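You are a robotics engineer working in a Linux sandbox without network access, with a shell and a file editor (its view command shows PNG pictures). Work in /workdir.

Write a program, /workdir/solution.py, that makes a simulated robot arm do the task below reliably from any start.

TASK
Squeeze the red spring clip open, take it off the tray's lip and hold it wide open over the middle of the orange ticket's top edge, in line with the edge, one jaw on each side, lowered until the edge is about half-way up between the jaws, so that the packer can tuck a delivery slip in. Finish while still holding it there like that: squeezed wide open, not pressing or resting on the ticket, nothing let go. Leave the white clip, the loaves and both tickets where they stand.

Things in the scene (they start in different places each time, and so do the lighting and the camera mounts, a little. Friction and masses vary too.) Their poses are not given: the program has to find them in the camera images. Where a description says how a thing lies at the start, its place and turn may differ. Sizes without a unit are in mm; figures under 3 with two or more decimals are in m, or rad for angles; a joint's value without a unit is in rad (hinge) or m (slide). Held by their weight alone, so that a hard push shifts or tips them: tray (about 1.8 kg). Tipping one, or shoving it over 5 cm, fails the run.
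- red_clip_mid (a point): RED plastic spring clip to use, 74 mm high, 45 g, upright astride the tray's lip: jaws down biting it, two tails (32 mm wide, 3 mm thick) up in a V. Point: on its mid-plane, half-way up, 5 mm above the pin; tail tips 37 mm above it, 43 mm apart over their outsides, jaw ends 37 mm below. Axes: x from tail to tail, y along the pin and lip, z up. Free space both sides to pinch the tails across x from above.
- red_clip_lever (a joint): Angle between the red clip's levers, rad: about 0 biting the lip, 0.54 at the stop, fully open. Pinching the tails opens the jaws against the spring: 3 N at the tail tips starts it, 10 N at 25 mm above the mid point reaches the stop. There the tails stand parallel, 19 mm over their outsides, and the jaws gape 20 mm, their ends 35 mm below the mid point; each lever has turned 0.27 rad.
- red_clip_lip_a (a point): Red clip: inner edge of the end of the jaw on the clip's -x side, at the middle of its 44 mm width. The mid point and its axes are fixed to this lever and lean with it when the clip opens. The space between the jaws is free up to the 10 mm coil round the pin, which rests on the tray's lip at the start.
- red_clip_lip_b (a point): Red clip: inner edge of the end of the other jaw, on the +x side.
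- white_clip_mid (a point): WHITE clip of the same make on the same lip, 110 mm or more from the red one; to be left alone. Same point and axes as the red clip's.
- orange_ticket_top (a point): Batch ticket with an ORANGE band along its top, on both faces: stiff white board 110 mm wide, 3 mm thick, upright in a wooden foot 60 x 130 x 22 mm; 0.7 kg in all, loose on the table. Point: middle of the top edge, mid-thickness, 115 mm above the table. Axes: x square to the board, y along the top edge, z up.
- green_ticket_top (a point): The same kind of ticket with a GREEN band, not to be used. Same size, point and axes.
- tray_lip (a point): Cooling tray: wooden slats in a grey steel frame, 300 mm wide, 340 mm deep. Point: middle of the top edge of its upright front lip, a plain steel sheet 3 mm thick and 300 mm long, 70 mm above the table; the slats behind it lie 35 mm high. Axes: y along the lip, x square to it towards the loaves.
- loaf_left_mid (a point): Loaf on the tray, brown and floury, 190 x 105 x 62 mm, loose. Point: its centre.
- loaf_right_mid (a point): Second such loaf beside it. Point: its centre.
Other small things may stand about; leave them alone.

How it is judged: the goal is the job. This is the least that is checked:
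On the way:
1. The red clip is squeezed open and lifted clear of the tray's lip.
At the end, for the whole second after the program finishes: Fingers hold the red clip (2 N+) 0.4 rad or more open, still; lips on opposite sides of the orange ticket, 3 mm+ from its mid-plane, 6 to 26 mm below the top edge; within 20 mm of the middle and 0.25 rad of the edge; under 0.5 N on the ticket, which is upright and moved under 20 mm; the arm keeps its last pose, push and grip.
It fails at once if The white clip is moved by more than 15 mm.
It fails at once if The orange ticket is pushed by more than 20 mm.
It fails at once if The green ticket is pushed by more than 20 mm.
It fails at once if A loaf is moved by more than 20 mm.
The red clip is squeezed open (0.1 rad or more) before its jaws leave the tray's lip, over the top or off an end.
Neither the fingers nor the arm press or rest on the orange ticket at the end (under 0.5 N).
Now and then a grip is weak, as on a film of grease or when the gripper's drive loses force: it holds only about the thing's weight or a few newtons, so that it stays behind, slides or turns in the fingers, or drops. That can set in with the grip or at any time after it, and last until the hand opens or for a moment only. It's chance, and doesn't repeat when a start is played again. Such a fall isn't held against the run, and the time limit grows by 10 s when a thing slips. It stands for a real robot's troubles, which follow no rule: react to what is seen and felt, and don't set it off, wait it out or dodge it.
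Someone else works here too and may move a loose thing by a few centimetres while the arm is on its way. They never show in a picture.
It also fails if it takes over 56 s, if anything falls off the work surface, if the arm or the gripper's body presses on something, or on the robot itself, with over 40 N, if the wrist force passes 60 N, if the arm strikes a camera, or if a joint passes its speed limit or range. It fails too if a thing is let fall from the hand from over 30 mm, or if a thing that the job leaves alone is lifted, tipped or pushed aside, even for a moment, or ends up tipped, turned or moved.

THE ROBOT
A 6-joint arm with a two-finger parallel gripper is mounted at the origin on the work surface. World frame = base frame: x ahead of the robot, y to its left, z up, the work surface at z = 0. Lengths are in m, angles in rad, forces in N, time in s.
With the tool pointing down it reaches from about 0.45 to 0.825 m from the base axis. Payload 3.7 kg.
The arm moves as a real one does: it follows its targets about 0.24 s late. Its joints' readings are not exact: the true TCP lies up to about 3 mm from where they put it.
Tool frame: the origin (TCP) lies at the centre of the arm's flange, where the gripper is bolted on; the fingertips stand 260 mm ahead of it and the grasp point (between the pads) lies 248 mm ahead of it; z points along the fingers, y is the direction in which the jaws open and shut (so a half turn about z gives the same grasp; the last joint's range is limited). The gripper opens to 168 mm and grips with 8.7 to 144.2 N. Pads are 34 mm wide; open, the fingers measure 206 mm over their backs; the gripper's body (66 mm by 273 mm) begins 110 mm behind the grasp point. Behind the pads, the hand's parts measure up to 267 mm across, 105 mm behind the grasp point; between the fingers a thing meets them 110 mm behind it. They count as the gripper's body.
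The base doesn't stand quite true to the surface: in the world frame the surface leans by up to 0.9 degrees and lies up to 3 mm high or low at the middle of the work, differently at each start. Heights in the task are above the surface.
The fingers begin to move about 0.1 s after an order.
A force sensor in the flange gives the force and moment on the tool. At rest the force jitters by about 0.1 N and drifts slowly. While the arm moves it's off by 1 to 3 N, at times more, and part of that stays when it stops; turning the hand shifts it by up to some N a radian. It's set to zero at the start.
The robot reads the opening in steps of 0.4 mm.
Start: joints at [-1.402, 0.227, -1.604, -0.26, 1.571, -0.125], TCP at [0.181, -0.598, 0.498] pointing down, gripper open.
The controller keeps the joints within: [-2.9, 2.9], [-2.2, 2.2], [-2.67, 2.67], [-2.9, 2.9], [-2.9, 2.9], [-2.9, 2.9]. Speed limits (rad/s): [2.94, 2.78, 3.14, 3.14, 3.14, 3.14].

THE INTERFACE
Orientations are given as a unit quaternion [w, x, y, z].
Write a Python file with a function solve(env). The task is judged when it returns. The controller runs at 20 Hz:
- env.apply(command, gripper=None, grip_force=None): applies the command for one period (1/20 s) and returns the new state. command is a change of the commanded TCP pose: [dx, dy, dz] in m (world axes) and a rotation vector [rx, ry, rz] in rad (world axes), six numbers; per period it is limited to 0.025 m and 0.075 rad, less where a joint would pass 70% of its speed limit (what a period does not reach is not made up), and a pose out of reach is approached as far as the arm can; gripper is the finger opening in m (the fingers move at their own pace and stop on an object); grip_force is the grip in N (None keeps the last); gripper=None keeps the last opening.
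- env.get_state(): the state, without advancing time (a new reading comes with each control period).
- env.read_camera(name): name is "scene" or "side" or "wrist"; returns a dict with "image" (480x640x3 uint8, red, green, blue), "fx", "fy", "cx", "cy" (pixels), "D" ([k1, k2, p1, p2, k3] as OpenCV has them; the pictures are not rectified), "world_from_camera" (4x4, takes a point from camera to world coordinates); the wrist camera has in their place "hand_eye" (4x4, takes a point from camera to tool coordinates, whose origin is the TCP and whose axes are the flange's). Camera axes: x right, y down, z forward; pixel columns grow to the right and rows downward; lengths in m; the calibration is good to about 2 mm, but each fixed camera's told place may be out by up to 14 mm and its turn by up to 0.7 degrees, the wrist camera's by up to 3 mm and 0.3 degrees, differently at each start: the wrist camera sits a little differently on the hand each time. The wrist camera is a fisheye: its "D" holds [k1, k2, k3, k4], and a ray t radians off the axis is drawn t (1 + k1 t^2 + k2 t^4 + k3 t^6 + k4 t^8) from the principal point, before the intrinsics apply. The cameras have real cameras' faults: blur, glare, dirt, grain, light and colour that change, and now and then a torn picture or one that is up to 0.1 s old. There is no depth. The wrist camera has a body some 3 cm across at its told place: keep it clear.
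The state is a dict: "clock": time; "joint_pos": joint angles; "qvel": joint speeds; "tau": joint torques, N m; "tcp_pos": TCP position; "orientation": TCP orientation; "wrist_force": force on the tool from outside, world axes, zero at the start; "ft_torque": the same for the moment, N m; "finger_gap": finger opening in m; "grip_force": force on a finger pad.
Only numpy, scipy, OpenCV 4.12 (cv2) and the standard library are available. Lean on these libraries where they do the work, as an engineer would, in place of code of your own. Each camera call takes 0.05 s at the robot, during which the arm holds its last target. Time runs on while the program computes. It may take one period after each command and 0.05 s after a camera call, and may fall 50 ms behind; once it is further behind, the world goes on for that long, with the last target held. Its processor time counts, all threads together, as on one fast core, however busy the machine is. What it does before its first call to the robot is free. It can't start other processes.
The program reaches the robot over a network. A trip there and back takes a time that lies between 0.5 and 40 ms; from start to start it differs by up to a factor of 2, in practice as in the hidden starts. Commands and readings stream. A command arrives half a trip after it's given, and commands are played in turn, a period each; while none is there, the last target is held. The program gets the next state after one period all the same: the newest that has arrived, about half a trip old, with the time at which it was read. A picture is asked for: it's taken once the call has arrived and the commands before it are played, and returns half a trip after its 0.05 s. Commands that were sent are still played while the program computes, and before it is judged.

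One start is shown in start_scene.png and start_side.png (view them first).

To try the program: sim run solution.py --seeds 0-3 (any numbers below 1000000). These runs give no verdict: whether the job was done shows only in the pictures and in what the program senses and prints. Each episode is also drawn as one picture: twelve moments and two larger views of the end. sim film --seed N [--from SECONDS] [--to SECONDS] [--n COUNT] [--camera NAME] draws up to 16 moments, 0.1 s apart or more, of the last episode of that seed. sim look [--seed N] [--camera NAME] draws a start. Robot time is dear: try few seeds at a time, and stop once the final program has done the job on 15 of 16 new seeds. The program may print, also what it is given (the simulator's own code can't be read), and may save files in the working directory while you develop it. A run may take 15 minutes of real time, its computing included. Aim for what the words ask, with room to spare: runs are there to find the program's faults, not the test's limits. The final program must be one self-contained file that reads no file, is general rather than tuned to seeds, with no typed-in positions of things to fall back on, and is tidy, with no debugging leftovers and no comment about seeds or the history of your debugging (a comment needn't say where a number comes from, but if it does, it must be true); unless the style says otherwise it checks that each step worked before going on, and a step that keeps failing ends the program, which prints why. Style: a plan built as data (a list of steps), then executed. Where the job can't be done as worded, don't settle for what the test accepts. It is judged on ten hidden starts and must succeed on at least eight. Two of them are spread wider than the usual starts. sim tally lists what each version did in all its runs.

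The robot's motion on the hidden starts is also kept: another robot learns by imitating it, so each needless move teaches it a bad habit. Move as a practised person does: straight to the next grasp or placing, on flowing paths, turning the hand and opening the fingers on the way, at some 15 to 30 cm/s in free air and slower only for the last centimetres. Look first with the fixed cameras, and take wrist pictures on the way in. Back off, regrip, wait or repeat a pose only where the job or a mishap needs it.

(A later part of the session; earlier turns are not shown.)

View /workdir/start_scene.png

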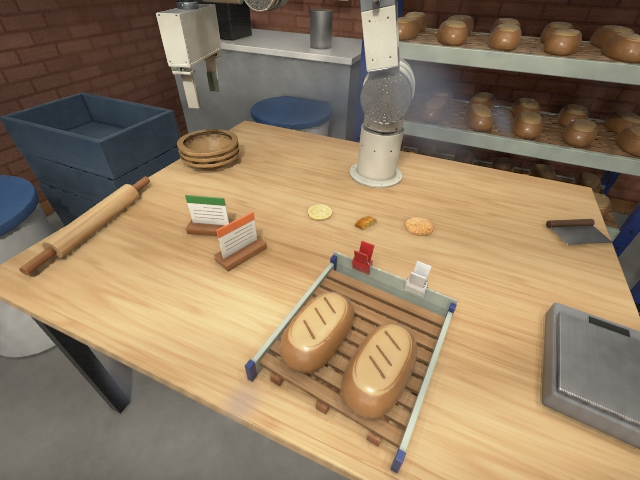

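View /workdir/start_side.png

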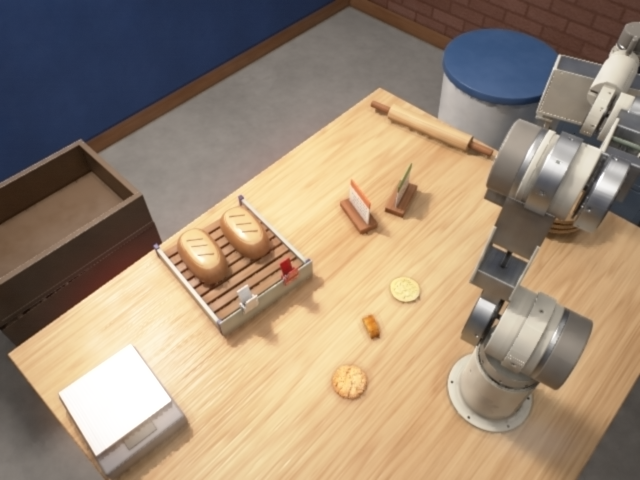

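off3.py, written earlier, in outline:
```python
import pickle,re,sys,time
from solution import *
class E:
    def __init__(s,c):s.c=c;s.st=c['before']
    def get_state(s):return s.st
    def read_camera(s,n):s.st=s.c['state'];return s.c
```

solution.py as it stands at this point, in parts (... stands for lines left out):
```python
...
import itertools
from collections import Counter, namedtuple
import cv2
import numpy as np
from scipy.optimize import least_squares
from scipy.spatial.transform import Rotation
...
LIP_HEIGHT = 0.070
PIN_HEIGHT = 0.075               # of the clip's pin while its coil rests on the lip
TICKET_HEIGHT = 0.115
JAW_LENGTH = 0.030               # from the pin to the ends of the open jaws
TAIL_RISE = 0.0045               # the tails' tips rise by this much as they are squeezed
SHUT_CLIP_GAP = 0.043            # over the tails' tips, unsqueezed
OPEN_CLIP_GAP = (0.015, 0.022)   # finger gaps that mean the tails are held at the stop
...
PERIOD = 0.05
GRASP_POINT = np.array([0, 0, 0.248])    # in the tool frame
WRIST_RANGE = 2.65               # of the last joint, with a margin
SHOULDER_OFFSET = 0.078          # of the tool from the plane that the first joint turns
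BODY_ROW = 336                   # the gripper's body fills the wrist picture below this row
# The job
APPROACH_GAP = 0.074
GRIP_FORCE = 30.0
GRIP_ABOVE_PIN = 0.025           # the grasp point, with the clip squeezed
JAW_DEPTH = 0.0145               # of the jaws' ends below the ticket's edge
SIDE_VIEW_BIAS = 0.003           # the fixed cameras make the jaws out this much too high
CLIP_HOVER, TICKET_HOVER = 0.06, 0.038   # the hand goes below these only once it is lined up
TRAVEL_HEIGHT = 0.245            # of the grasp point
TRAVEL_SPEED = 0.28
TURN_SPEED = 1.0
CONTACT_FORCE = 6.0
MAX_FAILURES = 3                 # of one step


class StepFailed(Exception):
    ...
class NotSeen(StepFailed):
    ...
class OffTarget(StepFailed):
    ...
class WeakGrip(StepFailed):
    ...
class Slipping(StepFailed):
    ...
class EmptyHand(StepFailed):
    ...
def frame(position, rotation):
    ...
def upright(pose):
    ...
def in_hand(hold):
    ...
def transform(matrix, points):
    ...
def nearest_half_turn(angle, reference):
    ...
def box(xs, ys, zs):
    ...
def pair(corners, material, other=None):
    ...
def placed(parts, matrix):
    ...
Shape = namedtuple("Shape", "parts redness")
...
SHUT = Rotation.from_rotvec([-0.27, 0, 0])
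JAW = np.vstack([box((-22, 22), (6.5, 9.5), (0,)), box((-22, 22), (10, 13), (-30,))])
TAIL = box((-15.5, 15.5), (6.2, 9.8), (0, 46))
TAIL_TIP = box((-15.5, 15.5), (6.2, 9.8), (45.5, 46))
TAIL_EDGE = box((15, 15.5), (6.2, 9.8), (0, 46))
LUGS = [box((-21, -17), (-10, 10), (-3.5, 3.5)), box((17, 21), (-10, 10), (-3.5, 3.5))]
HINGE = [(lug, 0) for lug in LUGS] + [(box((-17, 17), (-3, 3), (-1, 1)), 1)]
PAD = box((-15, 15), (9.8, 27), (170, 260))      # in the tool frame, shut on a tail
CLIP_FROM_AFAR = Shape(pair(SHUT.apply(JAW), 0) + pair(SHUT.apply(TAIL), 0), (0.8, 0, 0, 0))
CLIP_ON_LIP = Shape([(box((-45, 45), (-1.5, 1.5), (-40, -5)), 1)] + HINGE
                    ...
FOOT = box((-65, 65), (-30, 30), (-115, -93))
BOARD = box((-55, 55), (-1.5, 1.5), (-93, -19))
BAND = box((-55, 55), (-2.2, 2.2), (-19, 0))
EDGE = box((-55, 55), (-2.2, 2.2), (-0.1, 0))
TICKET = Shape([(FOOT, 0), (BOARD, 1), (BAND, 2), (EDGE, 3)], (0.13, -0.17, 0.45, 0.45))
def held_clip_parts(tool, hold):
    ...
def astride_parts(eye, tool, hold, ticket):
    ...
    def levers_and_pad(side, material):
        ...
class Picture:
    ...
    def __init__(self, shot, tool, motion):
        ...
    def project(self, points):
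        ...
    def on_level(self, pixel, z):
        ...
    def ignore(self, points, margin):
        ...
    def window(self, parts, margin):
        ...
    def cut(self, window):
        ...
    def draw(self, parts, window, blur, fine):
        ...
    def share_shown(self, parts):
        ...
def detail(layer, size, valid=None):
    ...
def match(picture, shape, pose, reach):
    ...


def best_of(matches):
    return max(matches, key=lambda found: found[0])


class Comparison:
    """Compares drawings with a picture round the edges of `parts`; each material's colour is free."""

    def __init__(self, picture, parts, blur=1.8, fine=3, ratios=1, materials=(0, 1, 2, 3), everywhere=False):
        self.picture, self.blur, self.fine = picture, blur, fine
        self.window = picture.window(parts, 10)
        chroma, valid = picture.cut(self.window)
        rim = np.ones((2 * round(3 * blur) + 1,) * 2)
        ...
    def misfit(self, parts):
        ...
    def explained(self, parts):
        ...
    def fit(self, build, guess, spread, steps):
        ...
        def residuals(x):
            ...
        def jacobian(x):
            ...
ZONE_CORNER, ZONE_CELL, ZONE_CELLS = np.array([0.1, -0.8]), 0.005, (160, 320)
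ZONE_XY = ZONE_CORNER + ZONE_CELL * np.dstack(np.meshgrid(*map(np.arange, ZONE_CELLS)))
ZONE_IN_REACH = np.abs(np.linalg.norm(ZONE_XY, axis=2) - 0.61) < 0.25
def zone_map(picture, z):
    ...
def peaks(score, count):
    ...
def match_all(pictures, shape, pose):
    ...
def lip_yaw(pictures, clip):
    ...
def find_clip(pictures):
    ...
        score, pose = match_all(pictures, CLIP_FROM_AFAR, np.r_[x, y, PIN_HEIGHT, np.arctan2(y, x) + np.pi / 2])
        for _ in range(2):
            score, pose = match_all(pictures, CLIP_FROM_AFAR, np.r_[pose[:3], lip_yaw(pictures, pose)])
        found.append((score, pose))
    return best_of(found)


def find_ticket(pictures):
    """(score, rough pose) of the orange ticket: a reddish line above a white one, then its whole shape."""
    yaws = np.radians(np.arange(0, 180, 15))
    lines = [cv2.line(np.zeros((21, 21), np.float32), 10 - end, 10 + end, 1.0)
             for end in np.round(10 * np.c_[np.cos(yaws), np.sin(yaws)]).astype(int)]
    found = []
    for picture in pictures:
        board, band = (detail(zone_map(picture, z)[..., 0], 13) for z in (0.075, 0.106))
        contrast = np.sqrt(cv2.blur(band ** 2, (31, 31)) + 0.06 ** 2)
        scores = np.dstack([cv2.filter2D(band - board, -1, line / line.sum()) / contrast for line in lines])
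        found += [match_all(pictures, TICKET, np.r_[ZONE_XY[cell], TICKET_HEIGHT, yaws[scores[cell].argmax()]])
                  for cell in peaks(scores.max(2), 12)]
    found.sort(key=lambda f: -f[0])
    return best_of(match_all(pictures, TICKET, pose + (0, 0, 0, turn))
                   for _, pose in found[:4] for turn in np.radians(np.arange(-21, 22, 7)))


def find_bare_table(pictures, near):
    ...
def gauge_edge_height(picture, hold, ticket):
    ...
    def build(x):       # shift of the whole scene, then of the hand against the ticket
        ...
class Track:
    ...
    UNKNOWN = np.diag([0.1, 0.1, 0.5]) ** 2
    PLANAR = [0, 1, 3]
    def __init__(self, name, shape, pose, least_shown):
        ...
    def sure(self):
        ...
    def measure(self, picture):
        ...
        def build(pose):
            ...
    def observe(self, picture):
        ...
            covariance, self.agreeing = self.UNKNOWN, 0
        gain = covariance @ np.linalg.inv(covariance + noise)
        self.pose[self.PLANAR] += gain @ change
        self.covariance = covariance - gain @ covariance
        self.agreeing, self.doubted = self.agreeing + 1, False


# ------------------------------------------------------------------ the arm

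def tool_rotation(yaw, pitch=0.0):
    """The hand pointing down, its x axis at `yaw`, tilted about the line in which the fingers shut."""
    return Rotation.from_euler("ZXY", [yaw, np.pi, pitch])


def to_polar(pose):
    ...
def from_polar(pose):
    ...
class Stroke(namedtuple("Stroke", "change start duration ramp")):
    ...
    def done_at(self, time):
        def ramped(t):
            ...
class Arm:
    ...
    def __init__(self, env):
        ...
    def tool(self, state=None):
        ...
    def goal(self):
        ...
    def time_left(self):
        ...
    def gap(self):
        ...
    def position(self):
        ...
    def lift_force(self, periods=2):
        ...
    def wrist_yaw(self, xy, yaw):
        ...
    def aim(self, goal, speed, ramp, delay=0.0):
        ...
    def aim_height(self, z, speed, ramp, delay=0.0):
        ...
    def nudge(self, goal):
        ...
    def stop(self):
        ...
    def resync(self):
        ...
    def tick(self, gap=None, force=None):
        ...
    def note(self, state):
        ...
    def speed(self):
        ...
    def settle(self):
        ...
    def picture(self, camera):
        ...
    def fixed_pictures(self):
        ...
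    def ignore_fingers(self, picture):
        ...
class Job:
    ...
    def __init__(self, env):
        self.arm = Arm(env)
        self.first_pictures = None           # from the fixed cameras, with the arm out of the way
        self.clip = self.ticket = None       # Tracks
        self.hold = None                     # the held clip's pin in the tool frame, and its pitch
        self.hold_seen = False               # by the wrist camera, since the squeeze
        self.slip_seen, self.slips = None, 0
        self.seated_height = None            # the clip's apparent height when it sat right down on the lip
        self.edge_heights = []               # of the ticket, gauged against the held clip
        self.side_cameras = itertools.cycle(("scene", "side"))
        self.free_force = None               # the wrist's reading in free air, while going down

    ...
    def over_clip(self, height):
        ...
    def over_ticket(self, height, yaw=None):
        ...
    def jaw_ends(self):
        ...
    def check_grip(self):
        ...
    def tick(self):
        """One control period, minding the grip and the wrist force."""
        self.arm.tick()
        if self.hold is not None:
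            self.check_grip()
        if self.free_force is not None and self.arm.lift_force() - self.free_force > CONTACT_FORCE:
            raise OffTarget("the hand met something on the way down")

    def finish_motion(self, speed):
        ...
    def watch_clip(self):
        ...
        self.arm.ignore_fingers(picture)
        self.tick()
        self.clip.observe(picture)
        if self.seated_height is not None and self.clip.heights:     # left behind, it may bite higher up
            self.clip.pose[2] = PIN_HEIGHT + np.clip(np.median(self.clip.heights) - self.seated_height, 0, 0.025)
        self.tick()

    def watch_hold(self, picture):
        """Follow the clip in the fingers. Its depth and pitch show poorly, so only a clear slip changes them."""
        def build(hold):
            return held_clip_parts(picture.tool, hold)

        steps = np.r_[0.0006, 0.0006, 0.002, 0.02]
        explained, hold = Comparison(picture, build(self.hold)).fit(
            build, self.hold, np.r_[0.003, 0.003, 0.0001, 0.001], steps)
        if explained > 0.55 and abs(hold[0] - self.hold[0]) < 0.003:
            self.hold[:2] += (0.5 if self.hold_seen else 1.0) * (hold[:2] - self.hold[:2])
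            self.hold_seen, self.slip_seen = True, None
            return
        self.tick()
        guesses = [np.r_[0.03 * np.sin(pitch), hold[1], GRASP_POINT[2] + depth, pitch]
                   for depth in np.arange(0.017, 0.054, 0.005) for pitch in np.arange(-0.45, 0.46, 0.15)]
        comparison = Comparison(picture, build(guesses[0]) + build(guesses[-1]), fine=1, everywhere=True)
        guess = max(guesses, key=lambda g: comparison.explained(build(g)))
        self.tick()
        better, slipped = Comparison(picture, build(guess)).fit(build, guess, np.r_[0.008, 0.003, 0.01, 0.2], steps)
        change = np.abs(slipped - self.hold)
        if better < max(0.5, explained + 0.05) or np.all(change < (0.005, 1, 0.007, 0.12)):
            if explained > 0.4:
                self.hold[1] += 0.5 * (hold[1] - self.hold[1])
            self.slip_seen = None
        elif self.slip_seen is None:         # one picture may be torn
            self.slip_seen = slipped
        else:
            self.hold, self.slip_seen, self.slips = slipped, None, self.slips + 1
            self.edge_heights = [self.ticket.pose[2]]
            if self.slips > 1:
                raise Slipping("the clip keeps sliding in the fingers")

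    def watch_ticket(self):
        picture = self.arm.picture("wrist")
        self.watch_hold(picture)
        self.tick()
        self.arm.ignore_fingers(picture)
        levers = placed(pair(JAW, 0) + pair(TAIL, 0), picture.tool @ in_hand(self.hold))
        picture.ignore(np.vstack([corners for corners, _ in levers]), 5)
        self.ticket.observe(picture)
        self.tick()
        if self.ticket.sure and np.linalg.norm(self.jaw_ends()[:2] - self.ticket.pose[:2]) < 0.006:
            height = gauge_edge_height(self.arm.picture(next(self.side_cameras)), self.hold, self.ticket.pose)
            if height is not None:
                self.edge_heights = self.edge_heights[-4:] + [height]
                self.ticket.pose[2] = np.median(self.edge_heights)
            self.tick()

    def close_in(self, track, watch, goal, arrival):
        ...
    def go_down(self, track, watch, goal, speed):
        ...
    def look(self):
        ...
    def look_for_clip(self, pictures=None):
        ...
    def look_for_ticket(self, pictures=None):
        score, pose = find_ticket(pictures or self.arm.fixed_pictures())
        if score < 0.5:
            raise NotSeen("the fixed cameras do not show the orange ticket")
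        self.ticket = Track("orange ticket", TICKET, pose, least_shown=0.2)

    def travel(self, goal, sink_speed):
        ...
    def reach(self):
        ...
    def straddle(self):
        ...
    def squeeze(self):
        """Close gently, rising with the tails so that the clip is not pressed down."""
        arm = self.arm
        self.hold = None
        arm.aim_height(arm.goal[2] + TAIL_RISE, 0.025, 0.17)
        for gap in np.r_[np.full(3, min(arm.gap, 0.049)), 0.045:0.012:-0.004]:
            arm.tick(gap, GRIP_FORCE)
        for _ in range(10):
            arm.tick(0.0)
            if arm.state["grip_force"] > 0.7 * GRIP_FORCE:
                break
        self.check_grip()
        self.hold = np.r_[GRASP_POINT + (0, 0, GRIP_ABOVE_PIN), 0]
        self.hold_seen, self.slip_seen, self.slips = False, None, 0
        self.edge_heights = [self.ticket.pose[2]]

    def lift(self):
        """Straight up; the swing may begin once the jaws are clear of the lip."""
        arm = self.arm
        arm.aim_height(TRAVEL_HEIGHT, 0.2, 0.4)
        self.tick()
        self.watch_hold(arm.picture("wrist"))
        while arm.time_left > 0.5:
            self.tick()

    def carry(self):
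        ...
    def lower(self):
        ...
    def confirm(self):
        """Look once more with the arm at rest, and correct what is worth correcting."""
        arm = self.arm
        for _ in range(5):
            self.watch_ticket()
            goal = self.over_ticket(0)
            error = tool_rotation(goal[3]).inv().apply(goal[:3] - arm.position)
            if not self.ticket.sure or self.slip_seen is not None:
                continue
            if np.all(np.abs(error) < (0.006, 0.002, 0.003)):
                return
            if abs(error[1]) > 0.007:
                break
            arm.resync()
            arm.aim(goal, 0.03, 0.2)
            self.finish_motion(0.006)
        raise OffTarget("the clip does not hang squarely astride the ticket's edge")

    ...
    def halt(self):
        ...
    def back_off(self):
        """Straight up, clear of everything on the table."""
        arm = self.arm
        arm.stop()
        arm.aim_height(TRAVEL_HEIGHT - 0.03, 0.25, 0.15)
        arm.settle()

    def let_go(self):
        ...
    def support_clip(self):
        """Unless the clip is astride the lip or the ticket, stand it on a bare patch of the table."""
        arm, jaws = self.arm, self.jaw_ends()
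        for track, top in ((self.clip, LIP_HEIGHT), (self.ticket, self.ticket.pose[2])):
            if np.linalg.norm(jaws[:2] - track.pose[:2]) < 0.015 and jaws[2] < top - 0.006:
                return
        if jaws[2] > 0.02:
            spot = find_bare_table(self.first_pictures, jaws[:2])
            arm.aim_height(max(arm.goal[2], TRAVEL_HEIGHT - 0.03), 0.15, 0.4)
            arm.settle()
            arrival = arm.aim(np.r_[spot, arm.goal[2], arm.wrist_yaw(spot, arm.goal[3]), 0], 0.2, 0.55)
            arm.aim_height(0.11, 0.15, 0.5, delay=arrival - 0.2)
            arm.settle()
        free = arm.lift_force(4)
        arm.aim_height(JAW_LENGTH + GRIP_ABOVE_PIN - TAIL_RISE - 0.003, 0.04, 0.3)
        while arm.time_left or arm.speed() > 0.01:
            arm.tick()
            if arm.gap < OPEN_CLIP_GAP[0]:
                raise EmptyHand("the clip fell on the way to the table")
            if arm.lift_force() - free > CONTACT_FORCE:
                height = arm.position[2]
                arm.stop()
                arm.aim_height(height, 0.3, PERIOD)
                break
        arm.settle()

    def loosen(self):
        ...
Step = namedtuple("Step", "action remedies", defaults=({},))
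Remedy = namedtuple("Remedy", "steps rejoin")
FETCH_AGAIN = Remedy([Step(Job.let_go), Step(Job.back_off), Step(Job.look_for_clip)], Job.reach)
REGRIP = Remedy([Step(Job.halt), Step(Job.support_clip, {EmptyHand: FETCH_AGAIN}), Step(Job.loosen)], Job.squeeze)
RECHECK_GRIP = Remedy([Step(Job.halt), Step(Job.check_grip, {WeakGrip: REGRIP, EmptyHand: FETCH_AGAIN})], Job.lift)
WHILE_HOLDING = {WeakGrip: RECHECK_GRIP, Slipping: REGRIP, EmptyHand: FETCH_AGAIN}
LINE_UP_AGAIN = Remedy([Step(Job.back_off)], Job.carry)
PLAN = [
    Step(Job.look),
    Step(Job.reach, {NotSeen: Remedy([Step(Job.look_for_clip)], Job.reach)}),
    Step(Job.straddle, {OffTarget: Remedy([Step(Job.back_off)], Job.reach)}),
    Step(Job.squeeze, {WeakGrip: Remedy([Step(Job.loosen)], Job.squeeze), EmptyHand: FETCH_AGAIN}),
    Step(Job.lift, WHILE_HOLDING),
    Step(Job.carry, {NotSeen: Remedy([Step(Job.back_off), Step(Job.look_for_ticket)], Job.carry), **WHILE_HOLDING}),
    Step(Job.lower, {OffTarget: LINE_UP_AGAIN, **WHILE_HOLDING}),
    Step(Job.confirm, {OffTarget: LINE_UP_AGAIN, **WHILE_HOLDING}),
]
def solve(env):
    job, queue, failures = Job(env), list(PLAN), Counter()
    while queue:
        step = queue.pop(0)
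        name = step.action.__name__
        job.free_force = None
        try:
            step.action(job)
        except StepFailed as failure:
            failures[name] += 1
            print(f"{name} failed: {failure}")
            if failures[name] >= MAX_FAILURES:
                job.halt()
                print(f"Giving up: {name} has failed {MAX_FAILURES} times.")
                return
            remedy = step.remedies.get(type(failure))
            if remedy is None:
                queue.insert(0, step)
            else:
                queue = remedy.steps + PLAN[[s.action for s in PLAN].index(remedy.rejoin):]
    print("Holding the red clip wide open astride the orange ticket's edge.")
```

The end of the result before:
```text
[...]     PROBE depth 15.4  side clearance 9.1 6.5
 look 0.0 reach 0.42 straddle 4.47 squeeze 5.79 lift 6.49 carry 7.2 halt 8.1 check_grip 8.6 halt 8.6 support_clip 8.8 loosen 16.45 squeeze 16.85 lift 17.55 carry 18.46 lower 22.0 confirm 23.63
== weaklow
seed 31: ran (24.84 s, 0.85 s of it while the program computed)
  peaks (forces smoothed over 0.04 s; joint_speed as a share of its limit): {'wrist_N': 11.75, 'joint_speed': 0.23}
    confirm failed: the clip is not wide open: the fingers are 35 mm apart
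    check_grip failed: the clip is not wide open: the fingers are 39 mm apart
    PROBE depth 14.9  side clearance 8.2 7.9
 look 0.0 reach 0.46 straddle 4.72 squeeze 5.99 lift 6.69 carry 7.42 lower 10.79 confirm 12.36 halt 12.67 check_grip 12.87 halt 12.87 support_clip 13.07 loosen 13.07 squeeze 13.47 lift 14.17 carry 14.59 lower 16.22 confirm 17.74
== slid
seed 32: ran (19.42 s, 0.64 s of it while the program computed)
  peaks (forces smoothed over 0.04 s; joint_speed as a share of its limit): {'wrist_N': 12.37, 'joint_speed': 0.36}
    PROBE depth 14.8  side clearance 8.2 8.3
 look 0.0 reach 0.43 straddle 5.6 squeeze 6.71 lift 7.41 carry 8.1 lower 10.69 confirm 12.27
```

```bash
cd /workdir; grep -A8 "STEP lift" o_slid.txt | cut -c1-200; sed -i 's/^#CFG$//; s/^JOB=\[\]/JOB=[]\n#CFG/' dev.py
show(){ grep -E "^seed.*(ran|:)|peaks|PROBE|failed|Giv|Error|offset|Trace|line " | grep -v drawn; }
for p in "behind 29" "moved 33-36"; do set -- $p; python3 mk.py $1; echo == $1; sim run f_$1.py --seeds $2 > o_$1.txt; show < o_$1.txt; grep STEP o_$1.txt | tr -d '\n' | sed 's/ *STEP look /\n/g;s/ *STEP//g'; echo; done; sim film --seed 30 --from 8 --to 19 --n 12 --camera scene
```

```text
    STEP lift 7.41
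    STEP carry 8.1
     T 10.18 e0.97 [ 0.6575 -0.0842  0.115   0.2037] z0.116 was [ 0.6528 -0.0796  0.115   0.2618] 0 v0.31 57ms [-0.0094 -0.0001  0.284  -0.2648]
     T 10.33 e0.97 [ 0.6614 -0.0836  0.115   0.2049] z0.130 was [ 0.6575 -0.0841  0.115   0.2041] 1 v0.18 45ms [-0.0094 -0.0001  0.284  -0.2648]
     T 10.49 e0.95 [ 0.6621 -0.0834  0.115   0.2038] z0.131 was [ 0.661  -0.0808  0.115   0.2132] 2 v0.09 29ms [-0.0092 -0.0001  0.284  -0.2648]
     T 10.64 e0.94 [ 0.6617 -0.0837  0.115   0.2032] z0.129 was [ 0.6616 -0.0829  0.115   0.2066] 3 v0.11 28ms [-0.0092 -0.0001  0.284  -0.2648]
    STEP lower 10.69
     T 10.79 e0.96 [ 0.6623 -0.0836  0.115   0.2017] z0.130 was [ 0.6616 -0.0836  0.115   0.204 ] 4 v0.19 30ms [-0.0091 -0.0001  0.284  -0.2648]
     G 118.4 e0.87
== behind
seed 29: ran (25.56 s, 0.9 s of it while the program computed)
  peaks (forces smoothed over 0.04 s; joint_speed as a share of its limit): {'wrist_N': 11.89, 'joint_speed': 0.39}
    carry failed: the clip is not wide open: the fingers are 46 mm apart
    check_grip failed: the clip is not between the fingers
    PROBE depth 13.4  side clearance 8.1 8.4

0.0 reach 0.42 straddle 5.43 squeeze 6.71 lift 7.41 carry 8.12 halt 8.17 check_grip 8.57 let_go 8.57 back_off 8.82 look_for_clip 9.42 reach 9.57 straddle 10.79 squeeze 12.07 lift 12.77 carry 13.38 lower 16.61 confirm 18.24
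== moved
seed 33: ran (18.66 s, 0.47 s of it while the program computed)
  peaks (forces smoothed over 0.04 s; joint_speed as a share of its limit): {'wrist_N': 14.38, 'joint_speed': 0.21}
    offset [-0.0039  0.0448  0.     -0.1754]
    offset [0.0427 0.0143 0.     0.021 ]
    PROBE depth 14.9  side clearance 7.7 8.4
seed 34: ran (18.52 s, 0.47 s of it while the program computed)
  peaks (forces smoothed over 0.04 s; joint_speed as a share of its limit): {'wrist_N': 13.96, 'joint_speed': 0.23}
    offset [ 0.0434 -0.012   0.     -0.25  ]
    offset [ 0.0377 -0.0245  0.      0.0196]
    PROBE depth 14.1  side clearance 6.6 7.9
seed 35: ran (18.89 s, 0.53 s of it while the program computed)
  peaks (forces smoothed over 0.04 s; joint_speed as a share of its limit): {'wrist_N': 11.42, 'joint_speed': 0.3}
    offset [-0.0431 -0.0129  0.      0.0458]
    offset [-0.0287  0.0346  0.     -0.0497]
    PROBE depth 11.8  side clearance 7.6 7.2
seed 36: ran (18.32 s, 0.64 s of it while the program computed)
  peaks (forces smoothed over 0.04 s; joint_speed as a share of its limit): {'wrist_N': 17.19, 'joint_speed': 0.43}
    offset [ 0.0439 -0.0098  0.     -0.0777]
    offset [ 0.0228 -0.0388  0.     -0.2429]
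    PROBE depth 15.6  side clearance 7.2 6.8

0.0 reach 0.42 straddle 5.19 squeeze 6.46 lift 7.16 carry 7.81 lower 9.97 confirm 11.55
0.0 reach 0.42 straddle 4.84 squeeze 6.11 lift 6.81 carry 7.53 lower 9.99 confirm 11.52
0.0 reach 0.44 straddle 4.56 squeeze 5.83 lift 6.53 carry 7.23 lower 10.06 confirm 11.64
0.0 reach 0.42 straddle 4.68 squeeze 5.96 lift 6.66 carry 7.37 lower 9.89 confirm 11.47
picture: /workdir/pics/part_2_30.png
```

View /workdir/pics/part_2_30.png

```bash
cd /workdir; cat > t8.py <<'E'
import pickle,glob
from solution import *
t=[]
for f in sorted(glob.glob('data/g_*.pkl'))[::2]:
    d=pickle.load(open(f,'rb'));P=[Picture(d[n],np.eye(4),None) for n in('scene','side')]
    (sc,c),(st,k)=find_clip(P),find_ticket(P);im=d['scene']['image'][...,::-1].copy()
    for near in(c[:2],k[:2],(c[:2]+k[:2])/2):
        xy=find_bare_table(P,near);a=np.linspace(0,6.28,20)
        cv2.polylines(im,[P[0].project(np.c_[xy[0]+.05*np.cos(a),xy[1]+.05*np.sin(a),0*a]).astype(np.int32)],True,(255,0,0),1)
    t.append(im[170:370,100:580])
cv2.imwrite('pics/a.png',np.vstack([np.hstack(t[i:i+4]) for i in range(0,32,4)]))
lo=[]
for f in sorted(glob.glob('data/g_*.pkl')):
    d=pickle.load(open(f,'rb'));P=[Picture(d[n],np.eye(4),None) for n in('scene','side')];lo.append((find_clip(P)[0],find_ticket(P)[0]))
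print(np.sort(lo,0)[:6])
E
python3 t8.py
```

View /workdir/pics/a.png

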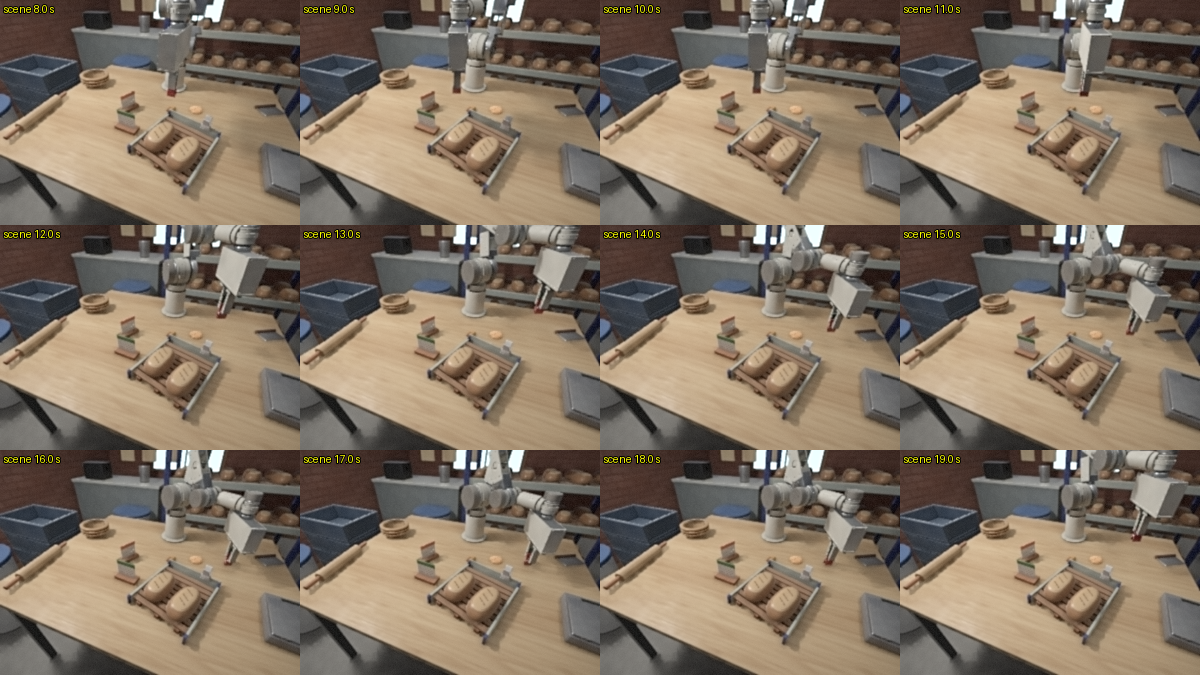

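```text
[[0.60240652 0.65835828]
 [0.72711247 0.68019018]
 [0.73131076 0.68930738]
 [0.75388381 0.71217135]
 [0.7601594  0.71367311]
 [0.76040998 0.72562003]]
```

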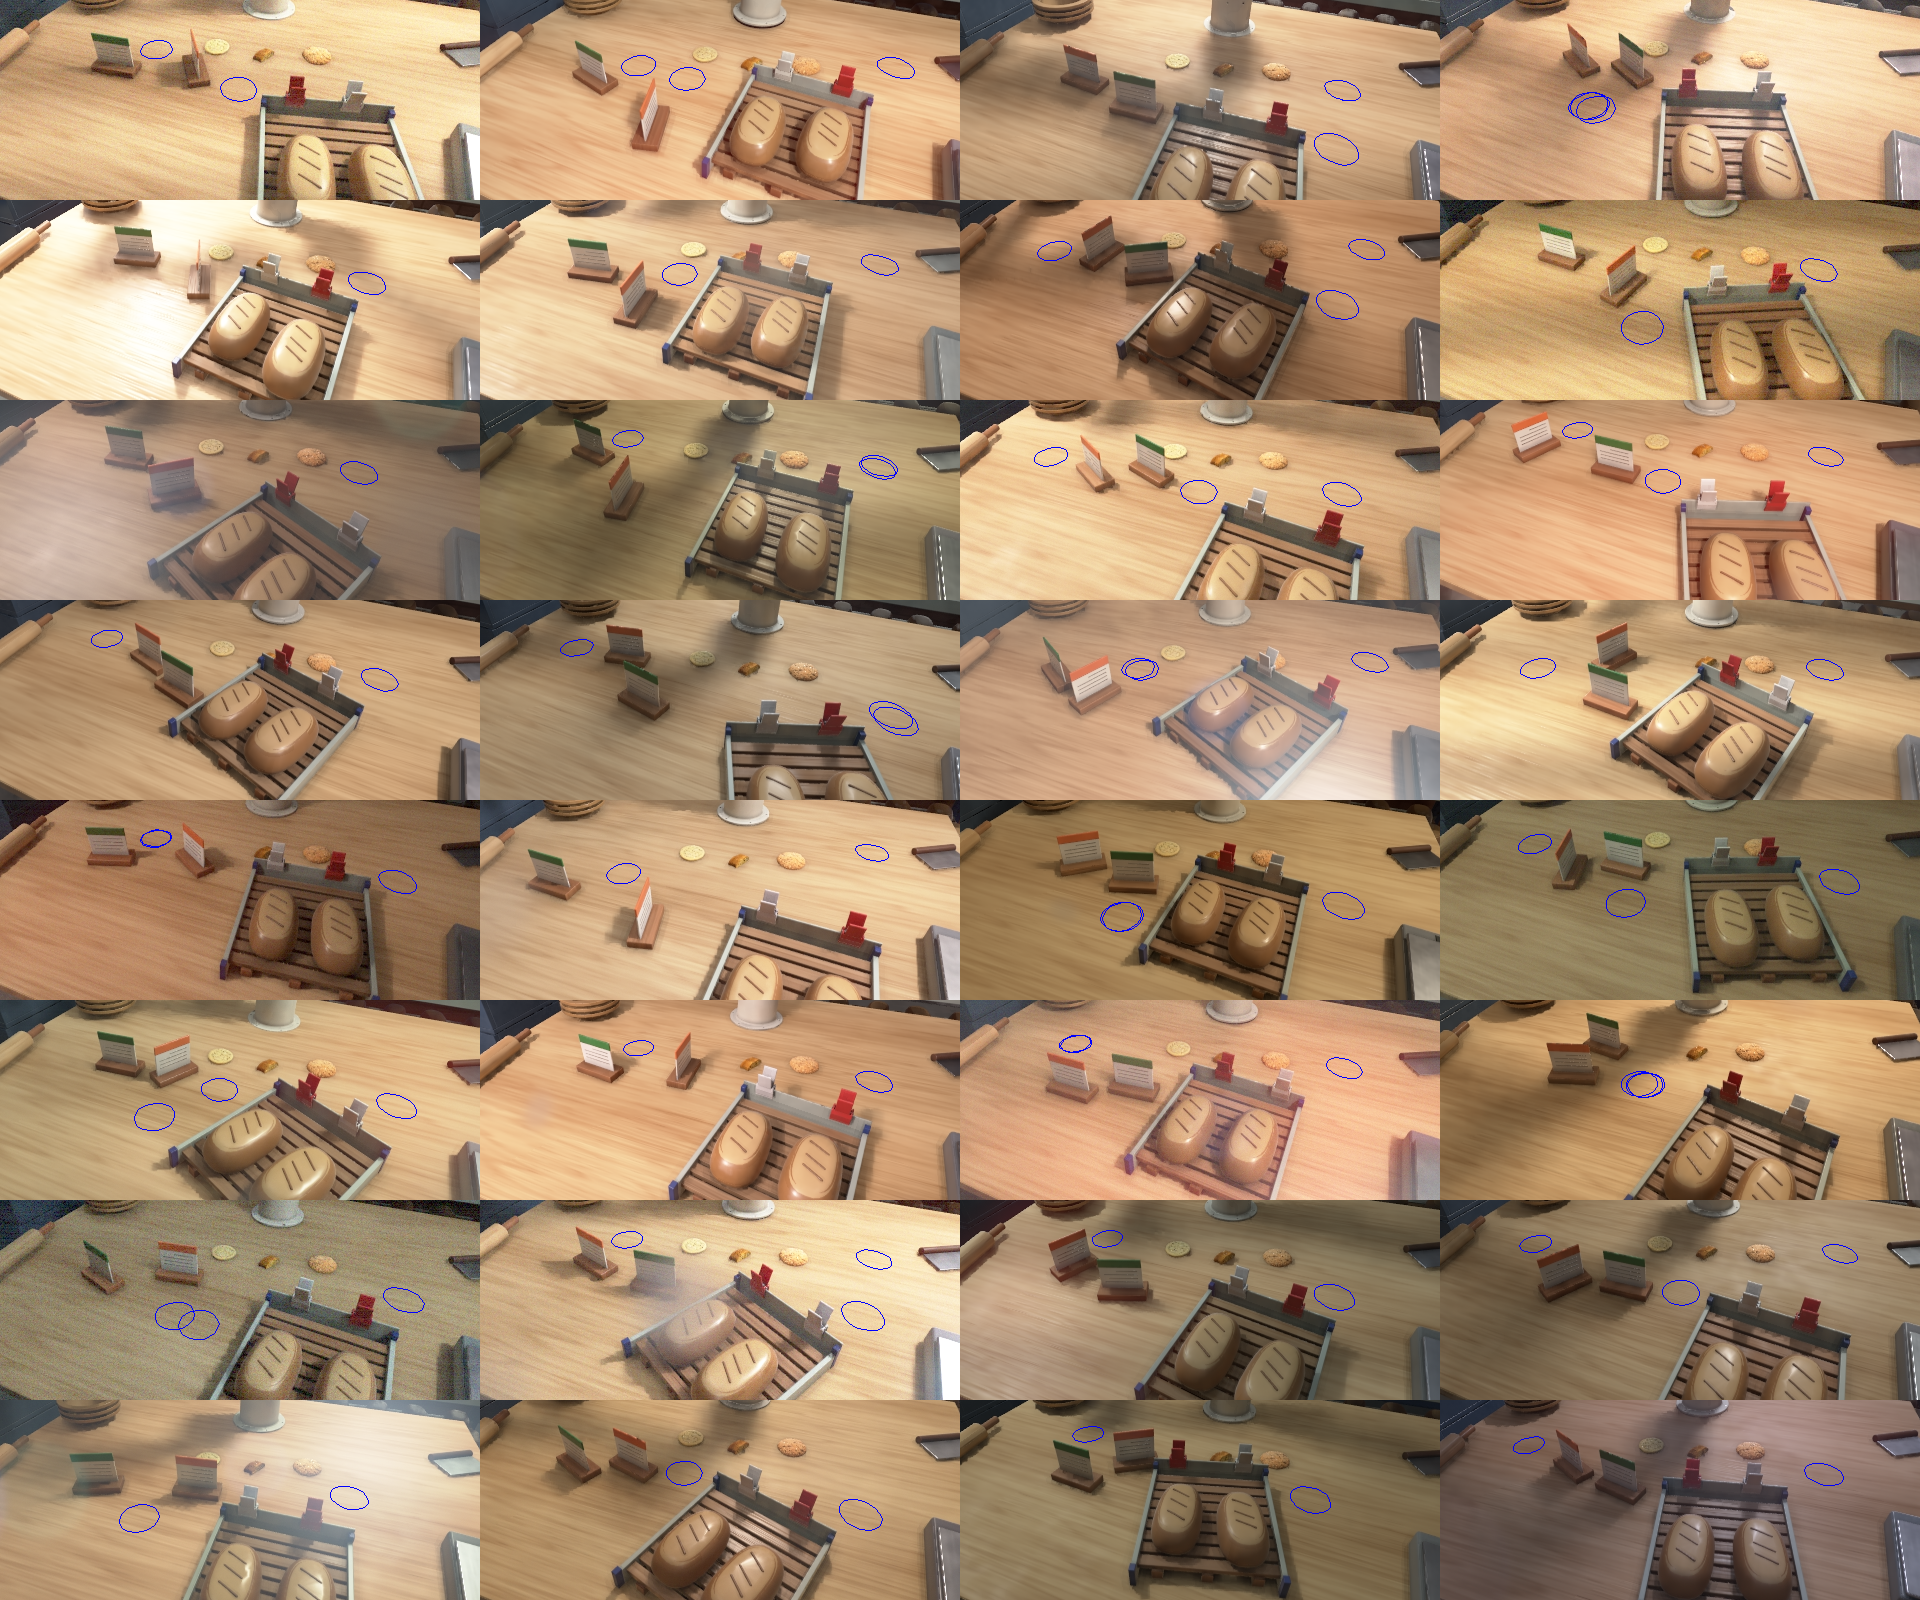

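```bash
cd /workdir; python3 - <<'E'
s=open('solution.py').read()
def rep(a,b,n=1):
    global s
    assert s.count(a)==n,(s.count(a),a);s=s.replace(a,b)
rep("TRAVEL_HEIGHT = 0.245 ","TRAVEL_HEIGHT = 0.23  ")
rep("TRAVEL_HEIGHT - 0.03","TRAVEL_HEIGHT",2)
rep("        while arm.time_left > 0.5:\n","        while arm.time_left > 0.6:\n")
rep('''        self.check_grip()
        self.hold = np.r_[''','''        if arm.gap > OPEN_CLIP_GAP[1]:       # the tails did not rise after all
            arm.aim_height(arm.goal[2] - TAIL_RISE, 0.025, 0.17)
        self.check_grip()
        self.hold = np.r_[''')
rep('''def find_ticket(pictures):
    """(score, rough pose) of the orange ticket: a reddish line above a white one, then its whole shape."""
''','''def find_ticket(pictures, refuted=None):
    """(score, rough pose) of the orange ticket: a reddish line above a white one, then its whole shape.

    A match counts for less near `refuted`, a pose at which the wrist camera saw no ticket.
    """
    def rated(pose):
        score, pose = match_all(pictures, TICKET, pose)
        return score - 0.15 * (refuted is not None and np.linalg.norm(pose[:2] - refuted[:2]) < 0.04), pose

''')
rep('''        found += [match_all(pictures, TICKET, np.r_[ZONE_XY[cell], TICKET_HEIGHT, yaws[scores[cell].argmax()]])
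''','''        found += [rated(np.r_[ZONE_XY[cell], TICKET_HEIGHT, yaws[scores[cell].argmax()]])
''')
rep('''    return best_of(match_all(pictures, TICKET, pose + (0, 0, 0, turn))
                   for _, pose in found[:4] for turn in np.radians(np.arange(-21, 22, 7)))''','''    turns = np.radians(np.arange(-21, 22, 7))
    return best_of(rated(pose + (0, 0, 0, turn)) for _, pose in found[:4] for turn in turns)''')
rep('''        score, pose = find_ticket(pictures or self.arm.fixed_pictures())
        if score < 0.5:''','''        refuted = self.ticket.pose if self.ticket and self.ticket.misses else None
        score, pose = find_ticket(pictures or self.arm.fixed_pictures(), refuted)
        if score < 0.45:''')
a=s.index("    def watch_hold(");b=s.index("    def watch_ticket(")
s=s[:a]+'''    def watch_hold(self, picture):
        """Follow the clip in the fingers. Its depth and pitch show poorly, so only a clear slip changes them."""
        explained, hold = fit_hold(picture, self.hold, spread=np.r_[0.003, 0.003, 0.0001, 0.001])
        if explained < 0.55 or abs(hold[0] - self.hold[0]) > 0.003:
            self.tick()
            guess = search_hold(picture, hold[1])
            self.tick()
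            better, slipped = fit_hold(picture, guess, spread=np.r_[0.008, 0.003, 0.01, 0.2])
            along, _, depth, pitch = np.abs(slipped - self.hold)
            if better > max(0.5, explained + 0.05) and (along > 0.005 or depth > 0.007 or pitch > 0.12):
                self.note_slip(slipped)
                return
        self.slip_suspected = False
        if explained > 0.4:
            self.hold[:2] += (0.5 if self.hold_seen else 1.0) * (hold[:2] - self.hold[:2])
            self.hold_seen = True

    def note_slip(self, hold):
        """Allow for a first slip, once a second picture bears it out; a second slip needs a new grip."""
        self.slip_suspected = not self.slip_suspected
        if not self.slip_suspected:
            self.hold, self.slips = hold, self.slips + 1
            self.edge_heights = [self.ticket.pose[2]]
            if self.slips > 1:
                raise Slipping("the clip keeps sliding in the fingers")

'''+s[b:]
rep("        self.slip_seen, self.slips = None, 0\n","        self.slip_suspected, self.slips = False, 0\n")
rep("self.hold_seen, self.slip_seen, self.slips = False, None, 0","self.hold_seen, self.slip_suspected, self.slips = False, False, 0")
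rep("self.slip_seen is not None","self.slip_suspected")
rep('''# ------------------------------------------------------------------ the arm
''','''def fit_hold(picture, guess, spread):
    """(explained, pose in the hand) of the held clip."""
    def build(hold):
        return held_clip_parts(picture.tool, hold)

    return Comparison(picture, build(guess)).fit(build, guess, spread, np.r_[0.0006, 0.0006, 0.002, 0.02])


def search_hold(picture, sideways):
    """The likeliest of all the ways in which the clip may have slid and turned between the pads."""
    guesses = [np.r_[0.03 * np.sin(pitch), sideways, GRASP_POINT[2] + depth, pitch]
               for depth in np.arange(0.017, 0.054, 0.005) for pitch in np.arange(-0.45, 0.46, 0.15)]
    drawings = [held_clip_parts(picture.tool, guess) for guess in guesses]
    comparison = Comparison(picture, drawings[0] + drawings[-1], fine=1, everywhere=True)
    return guesses[np.argmax([comparison.explained(drawing) for drawing in drawings])]


# ------------------------------------------------------------------ the arm
''')
rep('''    """Compares drawings with a picture round the edges of `parts`; each material's colour is free."""
''','''    """Compares drawings with a picture, leaving each material's colour free.

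    It uses the first `ratios` colour ratios of the pixels near the edges of `materials` in `parts`,
    or of all pixels in their window if `everywhere` is set.
    """
''')
rep('''    print("Holding the red clip wide open astride the orange ticket's edge.")''','''    depth = job.ticket.pose[2] - job.jaw_ends()[2]
    print(f"Holding the red clip wide open astride the orange ticket, its jaws {1000 * depth:.0f} mm below the edge.")''')
open('solution.py','w').write(s)
E
cat > off4.py <<'E'
import glob,pickle
from off3 import *
n=0;tot=0;srch=0
import solution as S
os_=S.search_hold
def sh(*a):
    global srch;srch+=1;return os_(*a)
S.search_hold=sh
for f in sorted(glob.glob('data/r_*.pkl')):
    d=pickle.load(open(f,'rb'));L=[s for _,_,s in d[0]];t=next((s['clock'] for s in L if s['grip_force']>21),None)
    if t is None:continue
    j=Job.__new__(Job);j.tick=lambda:None;j.hold=np.r_[0,0,.273,0];j.hold_seen=j.slip_suspected=False;j.slips=0;j.ticket=Track('',TICKET,np.zeros(4),0);sus=0;srch=0
    try:
      for c in d[1]:
        if c['name']=='wrist' and c['state']['clock']>t and c['state']['finger_gap']<.022:j.watch_hold(getp(c));sus+=j.slip_suspected
    except Slipping:print('SLIPPING')
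    print(f,j.hold*1e3,'slips',j.slips,'suspected',sus,'searches',srch)
E
OMP_NUM_THREADS=1 python3 off4.py; awk 'length>120' solution.py; python3 -m pyflakes solution.py 2>&1 | head
```

```text
data/r_1633818539.pkl [ -1.3   1.  273.    0. ] slips 0 suspected 0 searches 0
data/r_1634723988.pkl [  0.7   1.5 273.    0. ] slips 0 suspected 0 searches 11
data/r_1635233510.pkl [ -1.1  -1.9 273.    0. ] slips 0 suspected 0 searches 0
data/r_1671441441.pkl [  0.1   1.4 273.    0. ] slips 0 suspected 0 searches 1
data/r_1672254668.pkl [ -0.8   1.7 273.    0. ] slips 0 suspected 0 searches 0
data/r_1672410778.pkl [  0.6   0.7 273.    0. ] slips 0 suspected 0 searches 0
data/r_1672597736.pkl [ -0.7  -0.5 273.    0. ] slips 0 suspected 0 searches 0
data/r_1690577794.pkl [ -0.5  -0.4 273.    0. ] slips 0 suspected 0 searches 0
data/r_1690719790.pkl [ -0.4   1.9 273.    0. ] slips 0 suspected 0 searches 5
data/r_1690903964.pkl [ -1.9  -0.1 273.    0. ] slips 0 suspected 0 searches 0
data/r_1691098357.pkl [ -0.5  -2.1 273.    0. ] slips 0 suspected 0 searches 0
data/r_1814385818.pkl [ -0.9   1.6 273.    0. ] slips 0 suspected 0 searches 0
data/r_1814573782.pkl [ -1.5  -0.  273.    0. ] slips 0 suspected 0 searches 4
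data/r_1814859373.pkl [  0.3   1.7 273.    0. ] slips 0 suspected 0 searches 0
data/r_1815268143.pkl [ -0.6   1.8 273.    0. ] slips 0 suspected 0 searches 0
data/r_1839459348.pkl [ -0.9   0.5 273.    0. ] slips 0 suspected 0 searches 0
data/r_1840085682.pkl [ -0.9  -2.4 273.    0. ] slips 0 suspected 0 searches 0
data/r_1840851515.pkl [  0.4   2.  273.    0. ] slips 0 suspected 1 searches 1
data/r_1841209011.pkl [ -0.6  -1.1 273.    0. ] slips 0 suspected 0 searches 0
data/r_1858031970.pkl [ -0.7   0.7 273.    0. ] slips 0 suspected 0 searches 0
data/r_1859028987.pkl [ -0.9  -1.  273.    0. ] slips 0 suspected 0 searches 0
data/r_2158340863.pkl [ -0.3   0.1 273.    0. ] slips 0 suspected 0 searches 0
data/r_2158769627.pkl [  0.3   0.2 273.    0. ] slips 0 suspected 0 searches 0
data/r_2159182892.pkl [ -1.8  -3.1 273.    0. ] slips 0 suspected 0 searches 2
data/r_2160436271.pkl [ -0.3   0.5 273.    0. ] slips 0 suspected 0 searches 0
data/r_2182565702.pkl [ -1.2   2.1 273.    0. ] slips 0 suspected 0 searches 0
data/r_2183201950.pkl [  0.4  -0.  273.    0. ] slips 0 suspected 0 searches 0
data/r_2184009594.pkl [ -0.5  -2.2 273.    0. ] slips 0 suspected 0 searches 0
data/r_2184540999.pkl [ -0.7  -1.2 273.    0. ] slips 0 suspected 0 searches 0
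data/r_2306471370.pkl [ -1.2   0.5 273.    0. ] slips 0 suspected 0 searches 0
data/r_2331824496.pkl [  0.2   2.7 273.    0. ] slips 0 suspected 0 searches 0
data/r_2349625024.pkl [  -9.1   -0.1  284.  -264.8] slips 1 suspected 1 searches 2
data/r_2381393846.pkl [ -0.8   0.4 273.    0. ] slips 0 suspected 0 searches 0
data/r_2404720348.pkl [ -0.5  -0.2 273.    0. ] slips 0 suspected 0 searches 0
data/r_2405397519.pkl [ -1.   -0.9 273.    0. ] slips 0 suspected 0 searches 0
data/r_2405513872.pkl [ -0.9   0.9 273.    0. ] slips 0 suspected 0 searches 0
data/r_2405992216.pkl [ -0.9   0.5 273.    0. ] slips 0 suspected 0 searches 0
    offsets = np.dstack([np.outer(np.cos(yaws), along), np.outer(np.sin(yaws), along), np.zeros((len(yaws), len(along)))])
```

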